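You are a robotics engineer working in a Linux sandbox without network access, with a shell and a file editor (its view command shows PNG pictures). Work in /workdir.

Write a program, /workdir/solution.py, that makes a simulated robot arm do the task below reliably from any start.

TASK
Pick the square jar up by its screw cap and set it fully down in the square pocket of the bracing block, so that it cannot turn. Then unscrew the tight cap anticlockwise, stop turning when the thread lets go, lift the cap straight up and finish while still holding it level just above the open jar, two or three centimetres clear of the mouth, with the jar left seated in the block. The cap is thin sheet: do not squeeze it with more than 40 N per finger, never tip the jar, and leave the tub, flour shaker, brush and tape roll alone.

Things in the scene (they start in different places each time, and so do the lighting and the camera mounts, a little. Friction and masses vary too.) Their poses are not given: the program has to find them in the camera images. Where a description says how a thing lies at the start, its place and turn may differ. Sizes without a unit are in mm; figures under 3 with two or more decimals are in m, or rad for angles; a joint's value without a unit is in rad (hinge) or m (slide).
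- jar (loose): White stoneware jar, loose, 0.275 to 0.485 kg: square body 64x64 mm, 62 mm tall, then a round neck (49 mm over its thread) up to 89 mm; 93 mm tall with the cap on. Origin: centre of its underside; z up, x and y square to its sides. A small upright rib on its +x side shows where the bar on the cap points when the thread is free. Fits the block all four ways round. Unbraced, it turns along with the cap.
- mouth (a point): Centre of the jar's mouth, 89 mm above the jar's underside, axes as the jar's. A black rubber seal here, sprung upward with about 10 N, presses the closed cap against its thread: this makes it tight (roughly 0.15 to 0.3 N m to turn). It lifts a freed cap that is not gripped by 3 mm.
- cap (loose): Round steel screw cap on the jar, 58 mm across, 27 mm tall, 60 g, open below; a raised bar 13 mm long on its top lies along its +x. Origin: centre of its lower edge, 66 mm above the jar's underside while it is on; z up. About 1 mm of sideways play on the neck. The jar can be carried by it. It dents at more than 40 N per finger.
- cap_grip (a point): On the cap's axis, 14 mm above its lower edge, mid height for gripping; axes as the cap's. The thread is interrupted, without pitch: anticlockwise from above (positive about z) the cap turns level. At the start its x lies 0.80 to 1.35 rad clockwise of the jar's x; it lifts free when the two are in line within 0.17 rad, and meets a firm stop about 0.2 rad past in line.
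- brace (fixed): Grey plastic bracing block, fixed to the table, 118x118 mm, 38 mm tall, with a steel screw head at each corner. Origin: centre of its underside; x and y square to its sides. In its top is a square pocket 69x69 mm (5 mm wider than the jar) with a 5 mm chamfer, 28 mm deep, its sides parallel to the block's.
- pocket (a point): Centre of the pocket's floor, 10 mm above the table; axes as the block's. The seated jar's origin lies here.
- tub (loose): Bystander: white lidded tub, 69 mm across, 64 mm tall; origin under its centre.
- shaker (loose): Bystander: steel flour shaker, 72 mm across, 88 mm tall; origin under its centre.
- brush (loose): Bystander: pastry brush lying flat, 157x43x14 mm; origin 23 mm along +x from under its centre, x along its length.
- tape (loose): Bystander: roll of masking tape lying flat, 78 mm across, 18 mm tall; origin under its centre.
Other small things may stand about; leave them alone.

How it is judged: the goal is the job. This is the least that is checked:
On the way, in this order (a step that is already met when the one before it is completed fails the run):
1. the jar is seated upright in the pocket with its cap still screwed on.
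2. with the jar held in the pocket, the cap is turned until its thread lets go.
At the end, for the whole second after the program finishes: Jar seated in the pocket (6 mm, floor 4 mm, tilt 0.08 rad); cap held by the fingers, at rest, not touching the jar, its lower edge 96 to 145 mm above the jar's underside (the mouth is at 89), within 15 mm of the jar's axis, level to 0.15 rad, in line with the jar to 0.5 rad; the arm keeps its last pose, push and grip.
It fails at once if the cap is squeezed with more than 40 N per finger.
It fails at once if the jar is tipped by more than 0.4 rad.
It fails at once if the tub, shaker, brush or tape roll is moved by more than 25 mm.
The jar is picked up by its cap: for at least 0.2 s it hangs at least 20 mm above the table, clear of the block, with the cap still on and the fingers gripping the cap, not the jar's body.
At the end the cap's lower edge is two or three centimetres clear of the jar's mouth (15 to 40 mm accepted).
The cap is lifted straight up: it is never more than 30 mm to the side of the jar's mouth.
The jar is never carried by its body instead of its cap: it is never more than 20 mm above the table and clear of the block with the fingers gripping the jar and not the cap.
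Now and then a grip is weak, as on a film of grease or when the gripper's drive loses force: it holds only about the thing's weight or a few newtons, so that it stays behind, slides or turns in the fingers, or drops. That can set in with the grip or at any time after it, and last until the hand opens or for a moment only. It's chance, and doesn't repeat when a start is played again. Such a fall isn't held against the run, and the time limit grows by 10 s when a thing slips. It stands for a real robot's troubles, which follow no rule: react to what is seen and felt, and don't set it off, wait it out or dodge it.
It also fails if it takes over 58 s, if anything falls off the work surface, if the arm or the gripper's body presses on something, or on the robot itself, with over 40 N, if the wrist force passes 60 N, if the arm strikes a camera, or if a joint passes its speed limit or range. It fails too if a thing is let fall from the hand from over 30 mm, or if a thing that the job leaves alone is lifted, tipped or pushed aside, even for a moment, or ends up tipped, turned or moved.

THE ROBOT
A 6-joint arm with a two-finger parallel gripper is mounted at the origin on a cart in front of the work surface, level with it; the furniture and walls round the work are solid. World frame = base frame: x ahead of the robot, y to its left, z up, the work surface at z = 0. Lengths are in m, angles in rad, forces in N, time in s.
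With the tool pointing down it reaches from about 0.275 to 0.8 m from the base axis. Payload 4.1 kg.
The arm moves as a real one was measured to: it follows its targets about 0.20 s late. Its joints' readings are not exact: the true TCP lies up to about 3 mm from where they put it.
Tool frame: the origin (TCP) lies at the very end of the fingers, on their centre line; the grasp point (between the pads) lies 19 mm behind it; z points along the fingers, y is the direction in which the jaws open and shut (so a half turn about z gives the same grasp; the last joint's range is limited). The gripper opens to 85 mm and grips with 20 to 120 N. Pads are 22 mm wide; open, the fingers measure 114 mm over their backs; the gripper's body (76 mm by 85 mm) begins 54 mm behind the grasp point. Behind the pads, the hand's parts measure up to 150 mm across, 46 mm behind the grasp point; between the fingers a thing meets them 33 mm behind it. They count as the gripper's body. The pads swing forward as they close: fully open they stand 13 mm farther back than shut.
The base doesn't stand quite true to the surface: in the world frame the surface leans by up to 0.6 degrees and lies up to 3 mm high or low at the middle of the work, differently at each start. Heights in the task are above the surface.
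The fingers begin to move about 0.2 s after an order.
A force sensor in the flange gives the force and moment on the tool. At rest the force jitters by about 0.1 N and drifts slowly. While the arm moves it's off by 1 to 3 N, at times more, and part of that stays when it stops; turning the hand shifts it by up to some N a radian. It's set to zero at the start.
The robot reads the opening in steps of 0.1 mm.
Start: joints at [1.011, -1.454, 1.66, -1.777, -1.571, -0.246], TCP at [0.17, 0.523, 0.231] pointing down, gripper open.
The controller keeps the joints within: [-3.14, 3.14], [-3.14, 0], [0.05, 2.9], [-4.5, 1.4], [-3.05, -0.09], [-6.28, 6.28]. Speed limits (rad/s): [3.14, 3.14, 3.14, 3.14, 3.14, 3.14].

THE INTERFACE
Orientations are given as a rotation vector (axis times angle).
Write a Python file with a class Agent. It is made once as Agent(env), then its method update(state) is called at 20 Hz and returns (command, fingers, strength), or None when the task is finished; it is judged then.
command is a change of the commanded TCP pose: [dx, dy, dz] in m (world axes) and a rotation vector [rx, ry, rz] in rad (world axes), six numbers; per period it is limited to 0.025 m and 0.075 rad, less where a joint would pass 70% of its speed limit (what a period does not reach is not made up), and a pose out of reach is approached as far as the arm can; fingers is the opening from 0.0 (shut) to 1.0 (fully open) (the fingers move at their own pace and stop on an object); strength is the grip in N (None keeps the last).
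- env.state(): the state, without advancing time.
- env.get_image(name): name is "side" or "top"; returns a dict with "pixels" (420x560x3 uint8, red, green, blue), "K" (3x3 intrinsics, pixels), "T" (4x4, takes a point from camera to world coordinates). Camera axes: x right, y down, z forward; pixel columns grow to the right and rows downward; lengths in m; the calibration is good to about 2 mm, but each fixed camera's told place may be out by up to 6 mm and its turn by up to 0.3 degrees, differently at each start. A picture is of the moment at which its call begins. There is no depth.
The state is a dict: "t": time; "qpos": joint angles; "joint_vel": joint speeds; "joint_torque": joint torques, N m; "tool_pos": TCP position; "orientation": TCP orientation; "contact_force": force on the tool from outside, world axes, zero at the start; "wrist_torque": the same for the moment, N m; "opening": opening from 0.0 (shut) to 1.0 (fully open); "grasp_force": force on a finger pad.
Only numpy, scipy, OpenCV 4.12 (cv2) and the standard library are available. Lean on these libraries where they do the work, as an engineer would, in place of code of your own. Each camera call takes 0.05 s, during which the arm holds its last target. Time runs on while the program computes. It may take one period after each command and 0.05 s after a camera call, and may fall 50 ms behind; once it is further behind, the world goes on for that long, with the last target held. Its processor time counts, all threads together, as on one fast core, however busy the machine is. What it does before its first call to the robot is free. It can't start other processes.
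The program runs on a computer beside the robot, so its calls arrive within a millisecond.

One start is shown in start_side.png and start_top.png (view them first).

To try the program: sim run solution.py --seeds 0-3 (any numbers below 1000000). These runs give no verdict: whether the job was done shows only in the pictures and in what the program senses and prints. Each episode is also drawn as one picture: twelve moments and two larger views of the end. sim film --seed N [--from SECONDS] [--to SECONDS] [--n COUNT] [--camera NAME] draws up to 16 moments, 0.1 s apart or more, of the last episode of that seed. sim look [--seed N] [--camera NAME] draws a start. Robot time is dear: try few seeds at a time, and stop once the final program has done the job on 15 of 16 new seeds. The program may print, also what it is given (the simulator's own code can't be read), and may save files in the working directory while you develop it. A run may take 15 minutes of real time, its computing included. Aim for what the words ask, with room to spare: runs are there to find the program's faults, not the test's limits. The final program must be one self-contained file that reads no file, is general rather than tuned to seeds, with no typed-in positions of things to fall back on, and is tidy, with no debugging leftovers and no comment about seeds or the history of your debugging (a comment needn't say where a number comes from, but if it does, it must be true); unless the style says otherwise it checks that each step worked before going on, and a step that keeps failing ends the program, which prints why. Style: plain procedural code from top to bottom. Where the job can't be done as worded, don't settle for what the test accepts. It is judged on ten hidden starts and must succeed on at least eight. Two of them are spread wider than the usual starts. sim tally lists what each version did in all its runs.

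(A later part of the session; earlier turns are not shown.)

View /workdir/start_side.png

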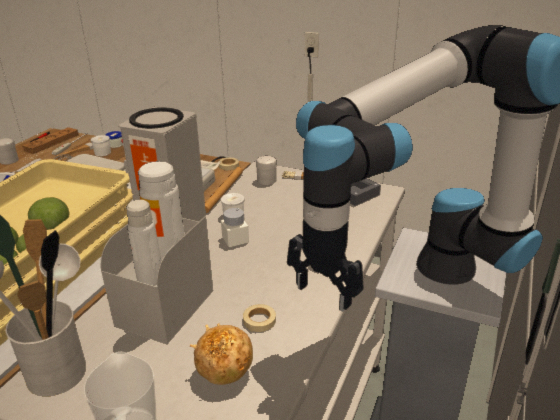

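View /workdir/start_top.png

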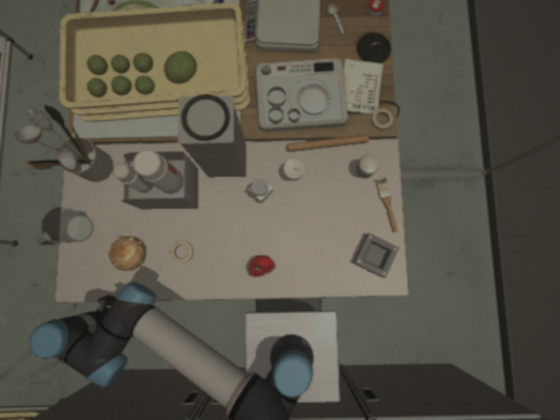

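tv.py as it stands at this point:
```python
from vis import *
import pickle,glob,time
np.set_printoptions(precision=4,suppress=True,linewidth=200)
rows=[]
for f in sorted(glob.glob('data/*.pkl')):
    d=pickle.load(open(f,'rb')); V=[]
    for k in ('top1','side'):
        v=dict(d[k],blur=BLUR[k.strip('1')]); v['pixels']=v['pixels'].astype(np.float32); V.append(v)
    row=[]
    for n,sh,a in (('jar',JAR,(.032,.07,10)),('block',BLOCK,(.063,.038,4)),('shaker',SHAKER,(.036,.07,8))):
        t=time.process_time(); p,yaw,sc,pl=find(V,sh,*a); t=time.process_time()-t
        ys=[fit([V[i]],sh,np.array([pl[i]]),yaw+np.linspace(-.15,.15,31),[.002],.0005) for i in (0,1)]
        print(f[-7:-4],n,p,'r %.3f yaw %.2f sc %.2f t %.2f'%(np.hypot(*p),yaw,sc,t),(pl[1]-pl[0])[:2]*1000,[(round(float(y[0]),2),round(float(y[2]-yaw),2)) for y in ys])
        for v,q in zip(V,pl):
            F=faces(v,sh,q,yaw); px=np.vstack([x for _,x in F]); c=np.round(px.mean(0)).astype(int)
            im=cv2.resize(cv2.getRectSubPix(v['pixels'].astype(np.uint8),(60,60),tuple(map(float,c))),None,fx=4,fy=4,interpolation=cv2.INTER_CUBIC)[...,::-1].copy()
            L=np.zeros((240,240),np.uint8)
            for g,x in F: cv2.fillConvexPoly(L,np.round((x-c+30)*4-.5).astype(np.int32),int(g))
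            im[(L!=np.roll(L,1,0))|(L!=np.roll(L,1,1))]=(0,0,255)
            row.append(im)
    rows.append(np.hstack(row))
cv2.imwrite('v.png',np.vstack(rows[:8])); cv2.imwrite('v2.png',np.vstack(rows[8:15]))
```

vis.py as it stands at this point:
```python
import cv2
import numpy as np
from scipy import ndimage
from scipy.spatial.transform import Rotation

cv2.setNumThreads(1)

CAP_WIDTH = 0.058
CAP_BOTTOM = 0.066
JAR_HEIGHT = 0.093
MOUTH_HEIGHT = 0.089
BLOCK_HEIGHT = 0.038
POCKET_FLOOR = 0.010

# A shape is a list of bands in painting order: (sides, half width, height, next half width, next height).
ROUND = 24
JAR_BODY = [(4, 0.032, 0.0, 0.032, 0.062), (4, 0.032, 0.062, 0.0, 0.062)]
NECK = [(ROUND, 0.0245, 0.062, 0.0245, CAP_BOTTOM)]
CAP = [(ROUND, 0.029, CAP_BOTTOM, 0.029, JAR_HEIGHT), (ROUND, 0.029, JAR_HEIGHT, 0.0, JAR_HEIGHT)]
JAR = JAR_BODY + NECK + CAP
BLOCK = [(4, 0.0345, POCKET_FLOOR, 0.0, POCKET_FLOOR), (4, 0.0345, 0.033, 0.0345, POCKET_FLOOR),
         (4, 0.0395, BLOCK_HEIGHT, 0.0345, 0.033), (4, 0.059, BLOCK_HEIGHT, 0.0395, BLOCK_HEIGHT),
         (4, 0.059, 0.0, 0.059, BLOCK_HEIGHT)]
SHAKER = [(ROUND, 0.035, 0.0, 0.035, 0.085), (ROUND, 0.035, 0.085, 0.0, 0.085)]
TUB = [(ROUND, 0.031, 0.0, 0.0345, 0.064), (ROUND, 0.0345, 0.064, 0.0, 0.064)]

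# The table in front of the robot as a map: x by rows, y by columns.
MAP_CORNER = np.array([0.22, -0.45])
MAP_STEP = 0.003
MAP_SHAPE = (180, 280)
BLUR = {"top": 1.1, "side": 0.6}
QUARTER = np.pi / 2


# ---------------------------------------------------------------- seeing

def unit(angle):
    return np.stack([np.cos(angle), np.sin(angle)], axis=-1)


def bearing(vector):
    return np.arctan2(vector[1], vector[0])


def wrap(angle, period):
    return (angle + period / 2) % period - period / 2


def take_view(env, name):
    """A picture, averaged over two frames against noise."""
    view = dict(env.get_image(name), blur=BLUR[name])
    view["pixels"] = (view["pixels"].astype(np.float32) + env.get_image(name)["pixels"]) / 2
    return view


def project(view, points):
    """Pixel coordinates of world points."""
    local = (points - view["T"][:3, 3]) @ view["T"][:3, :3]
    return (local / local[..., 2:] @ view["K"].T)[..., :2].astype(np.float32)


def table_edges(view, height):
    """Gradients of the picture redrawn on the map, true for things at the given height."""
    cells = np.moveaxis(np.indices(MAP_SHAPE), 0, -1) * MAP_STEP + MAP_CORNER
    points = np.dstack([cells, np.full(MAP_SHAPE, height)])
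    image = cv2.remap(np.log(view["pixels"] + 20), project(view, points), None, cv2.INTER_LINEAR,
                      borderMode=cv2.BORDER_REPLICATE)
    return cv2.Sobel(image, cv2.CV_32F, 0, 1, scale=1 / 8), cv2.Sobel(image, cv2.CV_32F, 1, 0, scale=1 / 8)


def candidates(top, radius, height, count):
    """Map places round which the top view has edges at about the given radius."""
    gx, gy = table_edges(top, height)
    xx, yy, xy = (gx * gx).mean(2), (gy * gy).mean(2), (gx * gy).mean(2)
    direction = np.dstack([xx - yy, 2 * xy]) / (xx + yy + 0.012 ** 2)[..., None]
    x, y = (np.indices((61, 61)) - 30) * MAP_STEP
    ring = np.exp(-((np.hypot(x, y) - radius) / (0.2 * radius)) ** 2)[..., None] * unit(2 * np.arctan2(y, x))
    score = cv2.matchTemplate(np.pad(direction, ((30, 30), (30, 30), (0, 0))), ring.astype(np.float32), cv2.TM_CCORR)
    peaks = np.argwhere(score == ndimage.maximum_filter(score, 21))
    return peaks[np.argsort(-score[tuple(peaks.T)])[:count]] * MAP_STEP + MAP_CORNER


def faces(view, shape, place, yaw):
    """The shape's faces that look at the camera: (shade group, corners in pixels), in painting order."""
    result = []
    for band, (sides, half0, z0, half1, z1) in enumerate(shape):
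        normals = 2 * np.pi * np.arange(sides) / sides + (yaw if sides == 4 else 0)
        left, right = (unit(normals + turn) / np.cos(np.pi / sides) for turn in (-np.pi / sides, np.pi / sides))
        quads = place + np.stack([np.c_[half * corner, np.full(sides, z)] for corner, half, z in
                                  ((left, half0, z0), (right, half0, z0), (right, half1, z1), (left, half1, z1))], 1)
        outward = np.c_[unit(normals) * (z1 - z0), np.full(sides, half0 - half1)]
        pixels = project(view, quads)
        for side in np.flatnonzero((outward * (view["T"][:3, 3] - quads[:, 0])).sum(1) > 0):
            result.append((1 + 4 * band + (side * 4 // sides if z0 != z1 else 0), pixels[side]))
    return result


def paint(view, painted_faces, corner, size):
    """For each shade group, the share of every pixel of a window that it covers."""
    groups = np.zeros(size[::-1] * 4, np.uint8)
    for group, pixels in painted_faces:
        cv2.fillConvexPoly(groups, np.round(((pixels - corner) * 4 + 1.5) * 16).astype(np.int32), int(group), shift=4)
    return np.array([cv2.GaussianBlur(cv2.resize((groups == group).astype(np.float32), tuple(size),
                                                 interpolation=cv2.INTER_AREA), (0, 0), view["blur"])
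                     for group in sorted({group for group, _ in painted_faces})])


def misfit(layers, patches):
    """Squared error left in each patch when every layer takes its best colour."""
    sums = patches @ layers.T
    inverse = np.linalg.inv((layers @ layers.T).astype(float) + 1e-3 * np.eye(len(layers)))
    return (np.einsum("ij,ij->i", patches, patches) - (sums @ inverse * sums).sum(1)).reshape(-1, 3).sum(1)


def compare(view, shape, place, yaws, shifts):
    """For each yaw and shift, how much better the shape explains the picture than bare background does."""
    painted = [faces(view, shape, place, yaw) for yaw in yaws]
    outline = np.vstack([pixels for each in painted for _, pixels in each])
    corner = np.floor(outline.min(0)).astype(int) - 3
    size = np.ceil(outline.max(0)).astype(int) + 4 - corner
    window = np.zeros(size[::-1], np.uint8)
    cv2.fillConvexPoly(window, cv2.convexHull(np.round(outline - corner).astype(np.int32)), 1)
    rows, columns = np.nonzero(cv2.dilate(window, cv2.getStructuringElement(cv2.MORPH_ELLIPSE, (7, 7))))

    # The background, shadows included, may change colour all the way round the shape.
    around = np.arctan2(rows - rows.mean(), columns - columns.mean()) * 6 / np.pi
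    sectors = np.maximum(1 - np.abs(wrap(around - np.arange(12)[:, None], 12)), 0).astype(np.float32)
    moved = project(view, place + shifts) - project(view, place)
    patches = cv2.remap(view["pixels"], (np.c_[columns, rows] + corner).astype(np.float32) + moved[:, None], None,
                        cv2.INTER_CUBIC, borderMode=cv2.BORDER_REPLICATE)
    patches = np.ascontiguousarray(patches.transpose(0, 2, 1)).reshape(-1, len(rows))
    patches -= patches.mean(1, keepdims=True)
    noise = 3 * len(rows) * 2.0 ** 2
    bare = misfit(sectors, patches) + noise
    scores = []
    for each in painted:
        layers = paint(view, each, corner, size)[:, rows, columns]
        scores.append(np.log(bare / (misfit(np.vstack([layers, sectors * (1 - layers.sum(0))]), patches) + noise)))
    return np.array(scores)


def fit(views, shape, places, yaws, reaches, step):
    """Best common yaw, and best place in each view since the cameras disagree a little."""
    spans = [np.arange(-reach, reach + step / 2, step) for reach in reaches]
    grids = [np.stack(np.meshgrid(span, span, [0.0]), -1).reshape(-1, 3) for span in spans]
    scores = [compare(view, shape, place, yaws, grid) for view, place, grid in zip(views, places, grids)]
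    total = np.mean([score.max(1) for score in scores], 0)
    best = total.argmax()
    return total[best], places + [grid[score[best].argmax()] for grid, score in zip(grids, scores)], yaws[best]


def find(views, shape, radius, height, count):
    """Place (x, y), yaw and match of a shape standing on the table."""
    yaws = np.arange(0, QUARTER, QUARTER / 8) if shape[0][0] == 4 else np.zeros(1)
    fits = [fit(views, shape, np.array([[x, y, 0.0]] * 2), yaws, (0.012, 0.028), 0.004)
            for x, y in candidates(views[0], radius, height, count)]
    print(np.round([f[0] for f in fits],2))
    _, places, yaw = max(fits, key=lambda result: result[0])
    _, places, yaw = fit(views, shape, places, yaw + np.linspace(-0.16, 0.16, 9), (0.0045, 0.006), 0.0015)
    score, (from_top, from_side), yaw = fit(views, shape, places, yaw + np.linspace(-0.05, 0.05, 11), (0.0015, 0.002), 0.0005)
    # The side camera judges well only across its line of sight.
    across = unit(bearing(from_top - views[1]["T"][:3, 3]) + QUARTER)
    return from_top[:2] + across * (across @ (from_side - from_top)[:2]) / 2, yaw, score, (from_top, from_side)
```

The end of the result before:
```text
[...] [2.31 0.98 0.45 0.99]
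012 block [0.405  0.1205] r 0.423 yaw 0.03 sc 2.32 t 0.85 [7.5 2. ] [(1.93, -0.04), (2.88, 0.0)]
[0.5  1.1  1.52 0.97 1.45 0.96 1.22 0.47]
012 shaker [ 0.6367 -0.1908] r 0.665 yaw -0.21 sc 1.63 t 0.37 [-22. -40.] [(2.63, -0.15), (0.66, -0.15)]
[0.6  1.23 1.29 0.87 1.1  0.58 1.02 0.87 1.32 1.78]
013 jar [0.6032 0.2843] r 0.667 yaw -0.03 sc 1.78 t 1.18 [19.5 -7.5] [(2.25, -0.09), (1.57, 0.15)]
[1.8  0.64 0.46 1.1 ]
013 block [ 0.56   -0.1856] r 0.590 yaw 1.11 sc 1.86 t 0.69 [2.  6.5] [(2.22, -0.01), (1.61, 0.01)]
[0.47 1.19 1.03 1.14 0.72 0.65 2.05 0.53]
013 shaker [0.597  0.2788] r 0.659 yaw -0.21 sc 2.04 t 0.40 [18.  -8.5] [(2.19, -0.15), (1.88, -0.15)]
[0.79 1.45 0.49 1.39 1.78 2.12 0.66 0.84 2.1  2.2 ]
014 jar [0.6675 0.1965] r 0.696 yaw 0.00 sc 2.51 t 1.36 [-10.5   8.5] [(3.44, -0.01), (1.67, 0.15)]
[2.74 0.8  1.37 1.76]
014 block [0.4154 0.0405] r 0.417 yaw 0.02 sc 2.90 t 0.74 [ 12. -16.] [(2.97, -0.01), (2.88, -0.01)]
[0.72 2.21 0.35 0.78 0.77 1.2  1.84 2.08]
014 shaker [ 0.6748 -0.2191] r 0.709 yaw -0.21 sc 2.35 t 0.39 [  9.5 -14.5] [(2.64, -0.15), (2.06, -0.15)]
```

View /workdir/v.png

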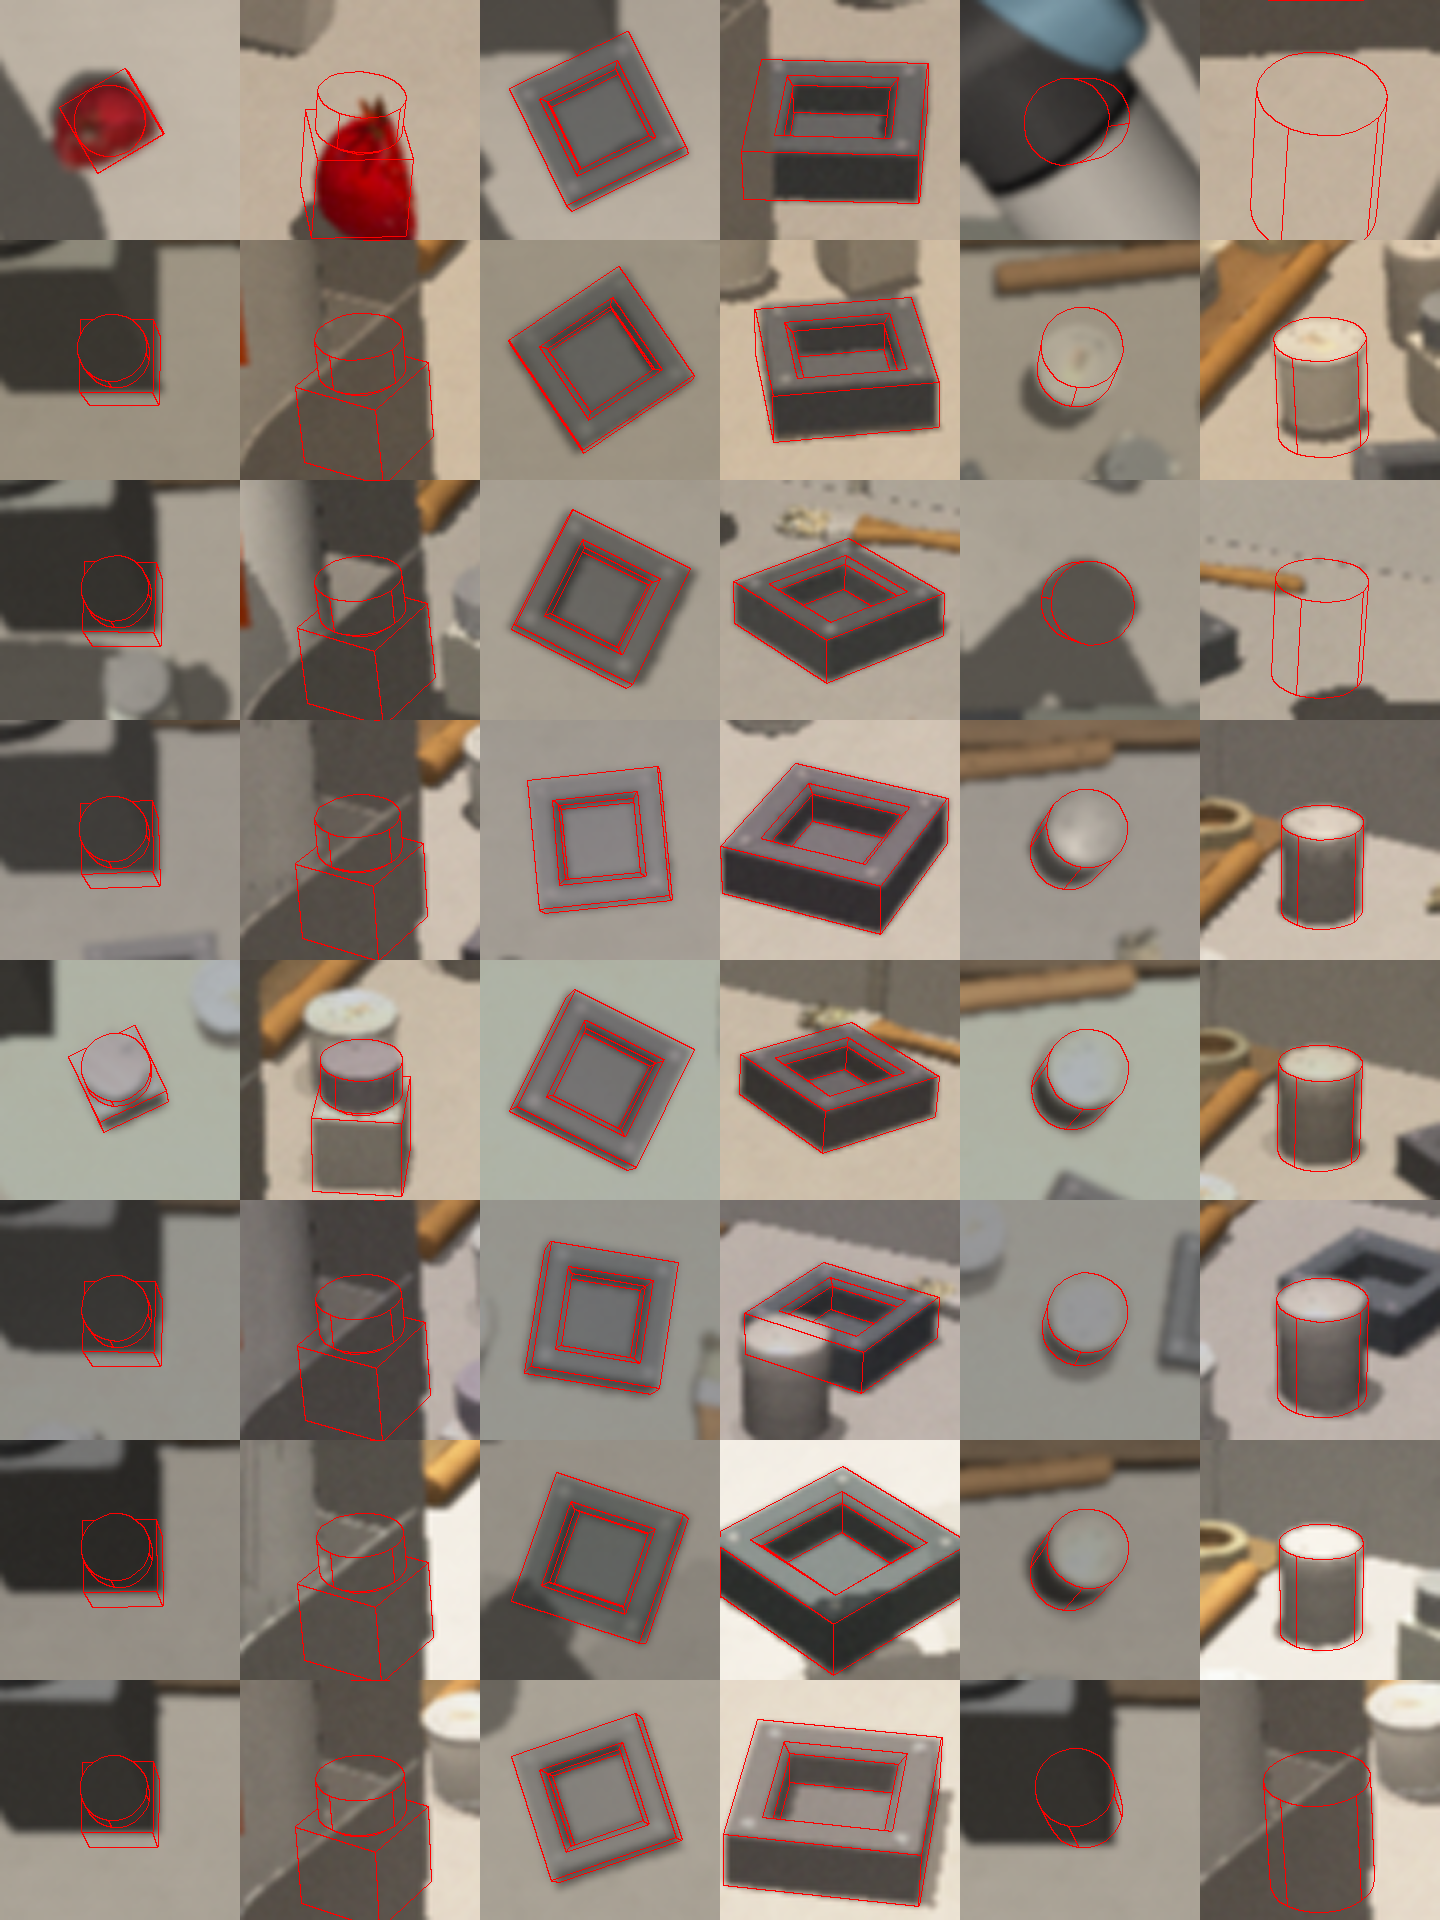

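```bash
cd /workdir; python3 - <<'E'
s=open('vis.py').read()
s=s.replace("""        scores.append(np.log(bare / (misfit(np.vstack([layers, sectors * (1 - layers.sum(0))]), patches) + noise)))""",
"""        background = sectors * (1 - layers.sum(0))
        blob = misfit(np.vstack([layers.sum(0), background]), patches) + noise
        scores.append(np.log(np.minimum(bare, blob) / (misfit(np.vstack([layers, background]), patches) + noise)))""")
s=s.replace("1e-3 * np.eye","RIDGE * np.eye").replace("QUARTER = np.pi / 2","QUARTER = np.pi / 2\nRIDGE=0.05")
open('vis.py','w').write(s)
E
OMP_NUM_THREADS=1 OPENBLAS_NUM_THREADS=1 python3 tv.py
```

View /workdir/v.png

```text
[0.87 1.17 0.72 0.97 0.53 0.81 0.27 1.25 0.67 0.56]
000 jar [0.2875 0.313 ] r 0.425 yaw 1.17 sc 1.41 t 1.83 [-26.  14.] [(1.36, -0.13), (1.48, 0.11)]
[1.09 0.46 0.67 0.39]
000 block [0.5644 0.1755] r 0.591 yaw 0.41 sc 1.29 t 1.02 [12.  -0.5] [(1.01, 0.03), (1.39, -0.01)]
[0.49 0.85 0.46 1.42 1.05 0.35 1.04 0.87]
000 shaker [ 0.6785 -0.2108] r 0.710 yaw -0.21 sc 1.46 t 0.52 [-0.5 -1.5] [(1.69, -0.15), (1.18, -0.15)]
[0.3  1.35 1.   0.51 0.99 1.34 0.41 0.28 0.64 0.93]
001 jar [ 0.63   -0.2199] r 0.667 yaw 0.68 sc 1.39 t 1.80 [ 31. -37.] [(1.87, -0.01), (0.9, 0.0)]
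[1.05 0.37 0.47 0.25]
001 block [0.4896 0.0545] r 0.493 yaw 0.58 sc 1.25 t 1.20 [ 3.5 -7. ] [(1.24, 0.0), (1.18, 0.0)]
[0.19 1.55 0.24 1.48 0.71 0.51 0.45 0.11]
001 shaker [ 0.6412 -0.0602] r 0.644 yaw -0.21 sc 1.52 t 0.56 [-12.   20.5] [(2.05, -0.15), (0.98, -0.15)]
[1.24 0.36 0.69 0.87 0.7  0.8  0.81 0.56 0.46 1.2 ]
002 jar [ 0.661  -0.2525] r 0.708 yaw 1.28 sc 1.18 t 2.06 [-9.5 19. ] [(1.69, -0.03), (0.77, 0.14)]
[0.6  0.4  0.49 0.54]
002 block [ 0.4725 -0.1694] r 0.502 yaw 1.06 sc 0.95 t 0.98 [11.5 18. ] [(0.65, 0.02), (1.03, 0.0)]
[0.47 0.27 0.77 1.16 0.45 0.56 0.61 0.44]
002 shaker [ 0.6618 -0.2473] r 0.707 yaw -0.21 sc 1.18 t 0.46 [-8. 33.] [(1.87, -0.15), (0.44, -0.15)]
[0.37 1.42 0.77 0.58 0.97 1.   0.64 0.84 1.29 0.97]
003 jar [ 0.6739 -0.2538] r 0.720 yaw 0.41 sc 1.71 t 1.69 [ 29.5 -45. ] [(1.81, 0.1), (1.57, -0.02)]
[1.16 0.85 0.94 0.38]
003 block [0.5152 0.1519] r 0.537 yaw 0.09 sc 2.66 t 1.01 [ 2.5 -1. ] [(2.17, 0.01), (3.11, 0.0)]
[0.51 0.17 0.32 1.15 1.76 0.61 0.46 0.59]
003 shaker [ 0.683  -0.2635] r 0.732 yaw -0.21 sc 1.90 t 0.40 [ 1.5 -3. ] [(1.93, -0.15), (1.8, -0.15)]
[0.31 0.78 0.38 1.55 0.82 1.79 0.29 0.55 1.03 0.62]
004 jar [0.5926 0.0976] r 0.601 yaw 0.41 sc 1.81 t 1.44 [3. 7.] [(2.27, 0.01), (1.4, 0.04)]
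[0.75 0.52 0.54 0.88]
004 block [0.3039 0.102 ] r 0.321 yaw 0.63 sc 1.11 t 1.00 [-1.5 24. ] [(1.6, -0.05), (0.75, -0.1)]
[0.6  0.2  0.31 1.81 1.26 0.87 0.3  0.7 ]
004 shaker [ 0.6679 -0.2345] r 0.708 yaw -0.21 sc 2.25 t 0.50 [ 2.  15.5] [(2.9, -0.15), (1.59, -0.15)]
[0.27 0.93 1.44 0.49 1.22 1.21 0.84 0.52 0.28 0.77]
005 jar [ 0.5593 -0.0829] r 0.565 yaw 0.35 sc 1.51 t 1.55 [ 21.  -26.5] [(1.93, -0.15), (1.13, 0.15)]
[1.03 0.45 0.58 0.29]
005 block [ 0.5836 -0.2277] r 0.626 yaw 1.42 sc 1.44 t 0.84 [ 3.5 -4.5] [(2.24, 0.0), (0.73, -0.15)]
[0.57 0.18 1.86 0.4  0.99 0.45 1.52 0.52]
005 shaker [ 0.5662 -0.0887] r 0.573 yaw -0.21 sc 1.89 t 0.40 [-2.5  3.5] [(2.21, -0.15), (1.53, -0.15)]
[1.56 0.56 1.35 0.63 1.01 1.57 1.   0.52 1.43 0.37]
006 jar [ 0.5432 -0.2194] r 0.586 yaw 1.29 sc 1.86 t 1.45 [-1.5  4.5] [(2.47, 0.0), (1.28, 0.11)]
[1.01 0.41 0.84 0.48]
006 block [0.4181 0.2395] r 0.482 yaw 1.24 sc 1.54 t 0.96 [ 0.5 -0.5] [(0.76, -0.01), (2.19, 0.0)]
[0.32 1.23 1.79 0.72 0.59 0.52 0.48 1.09]
006 shaker [ 0.6845 -0.2592] r 0.732 yaw -0.21 sc 2.29 t 0.37 [-2.5  7. ] [(2.71, -0.15), (1.87, -0.15)]
[1.29 0.57 1.03 1.09 0.81 0.26 0.97 1.13 1.38 0.97]
007 jar [0.6628 0.1771] r 0.686 yaw 0.36 sc 1.46 t 1.52 [-4.5 10. ] [(1.66, -0.15), (1.37, -0.03)]
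[1.44 0.47 0.52 0.4 ]
007 block [0.4157 0.2646] r 0.493 yaw 0.35 sc 2.20 t 0.91 [-8.5 17.5] [(2.38, -0.02), (1.78, 0.0)]
[0.31 1.69 1.29 1.21 0.45 1.57 0.46 0.18]
007 shaker [ 0.6862 -0.2177] r 0.720 yaw -0.21 sc 2.04 t 0.47 [-19.   34.5] [(2.36, -0.15), (1.62, -0.15)]
[0.9  0.82 1.08 0.61 0.98 1.12 0.92 0.71 0.42 0.98]
008 jar [ 0.6595 -0.0174] r 0.660 yaw 0.13 sc 1.19 t 1.71 [24.5  2. ] [(1.41, 0.06), (0.95, -0.12)]
[0.53 0.5  0.67 0.4 ]
008 block [ 0.636  -0.0467] r 0.638 yaw 0.75 sc 0.94 t 0.85 [40. -6.] [(1.33, -0.1), (0.72, 0.07)]
[0.84 0.94 0.28 0.71 0.78 0.99 1.03 0.27]
008 shaker [ 0.6214 -0.2738] r 0.679 yaw -0.21 sc 1.06 t 0.35 [-4.  0.] [(1.73, -0.15), (0.37, -0.15)]
[0.26 0.37 1.62 1.05 1.12 0.27 0.28 0.46 0.61 1.36]
009 jar [ 0.6391 -0.2729] r 0.695 yaw 0.36 sc 1.69 t 1.33 [ 10.5 -21.5] [(1.8, -0.11), (1.64, 0.04)]
[1.43 0.44 0.48 0.37]
009 block [ 0.4384 -0.2213] r 0.491 yaw 1.03 sc 2.20 t 0.85 [-8.5 10.5] [(2.75, 0.0), (1.35, -0.02)]
[0.21 0.12 2.25 1.02 0.7  0.13 0.08 0.32]
009 shaker [ 0.6472 -0.2824] r 0.706 yaw -0.21 sc 2.31 t 0.34 [-13.5  19. ] [(2.74, -0.15), (1.89, -0.15)]
[0.24 0.89 1.67 0.35 1.09 0.26 0.8  0.35 1.63 1.36]
010 jar [ 0.6269 -0.2739] r 0.684 yaw 0.53 sc 1.81 t 1.28 [ 36.5 -44. ] [(2.12, 0.14), (1.7, -0.15)]
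[1.59 0.44 0.9  0.86]
010 block [0.5241 0.0956] r 0.533 yaw 1.38 sc 2.10 t 0.94 [10.  -4.5] [(2.15, 0.01), (1.64, 0.01)]
[0.4  0.15 0.24 1.6  1.63 0.13 0.3  0.28]
010 shaker [ 0.6336 -0.2821] r 0.694 yaw -0.21 sc 2.16 t 0.33 [ 9.5 -4.5] [(2.73, -0.15), (1.58, -0.15)]
[0.29 1.25 0.98 0.82 0.47 1.14 0.45 1.36 0.6  0.67]
011 jar [0.6513 0.1777] r 0.675 yaw 0.31 sc 1.47 t 1.30 [-22.  32.] [(1.65, -0.15), (1.46, 0.03)]
[1.08 0.58 0.42 0.47]
011 block [ 0.4481 -0.1731] r 0.480 yaw 1.40 sc 1.54 t 0.81 [-15.5  38. ] [(1.73, 0.01), (1.45, 0.02)]
[0.53 1.41 0.22 0.3  1.79 0.58 0.54 0.12]
011 shaker [ 0.6725 -0.2632] r 0.722 yaw -0.21 sc 1.93 t 0.32 [ 5.5 -8. ] [(2.39, -0.15), (1.47, -0.15)]
[0.4  1.15 0.89 0.92 1.17 1.07 1.01 0.91 0.49 0.35]
012 jar [ 0.6493 -0.2765] r 0.706 yaw 0.50 sc 1.45 t 1.20 [ 32.5 -30.5] [(1.37, -0.02), (1.38, -0.15)]
[0.88 0.46 0.38 0.84]
012 block [0.4071 0.1125] r 0.422 yaw 0.03 sc 1.00 t 0.81 [ 6.5 10. ] [(0.63, 0.0), (1.35, 0.0)]
[0.3  0.83 1.15 0.7  1.34 0.66 0.66 0.47]
012 shaker [ 0.646  -0.2719] r 0.701 yaw -0.21 sc 1.35 t 0.35 [15.  2.] [(1.32, -0.15), (1.38, -0.15)]
[0.26 1.18 1.04 0.62 0.8  0.51 0.54 0.6  0.6  0.9 ]
013 jar [ 0.6518 -0.2581] r 0.701 yaw 0.50 sc 1.25 t 1.33 [-26. -19.] [(1.59, -0.05), (0.94, -0.02)]
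[0.65 0.54 0.28 0.48]
013 block [ 0.554  -0.1665] r 0.578 yaw 1.13 sc 0.83 t 0.74 [  6.5 -14.5] [(0.85, 0.01), (0.68, -0.01)]
[0.21 0.91 0.95 0.6  0.31 0.47 1.11 0.16]
013 shaker [0.5935 0.2673] r 0.651 yaw -0.21 sc 1.13 t 0.36 [ 26.  -20.5] [(1.29, -0.15), (1.03, -0.15)]
[0.51 1.26 0.36 1.17 1.24 0.79 0.29 0.45 0.72 1.37]
014 jar [0.6504 0.1821] r 0.675 yaw 0.33 sc 1.49 t 1.52 [-1. -1.] [(1.7, -0.15), (1.42, 0.02)]
[1.49 0.66 0.42 0.95]
014 block [0.4154 0.0405] r 0.417 yaw 0.00 sc 1.89 t 0.90 [ 12. -16.] [(1.86, 0.01), (1.76, 0.01)]
[0.28 2.07 0.25 0.7  0.68 0.46 0.7  1.63]
014 shaker [ 0.675 -0.219] r 0.710 yaw -0.21 sc 2.22 t 0.35 [ 10.  -14.5] [(2.6, -0.15), (1.75, -0.15)]
```

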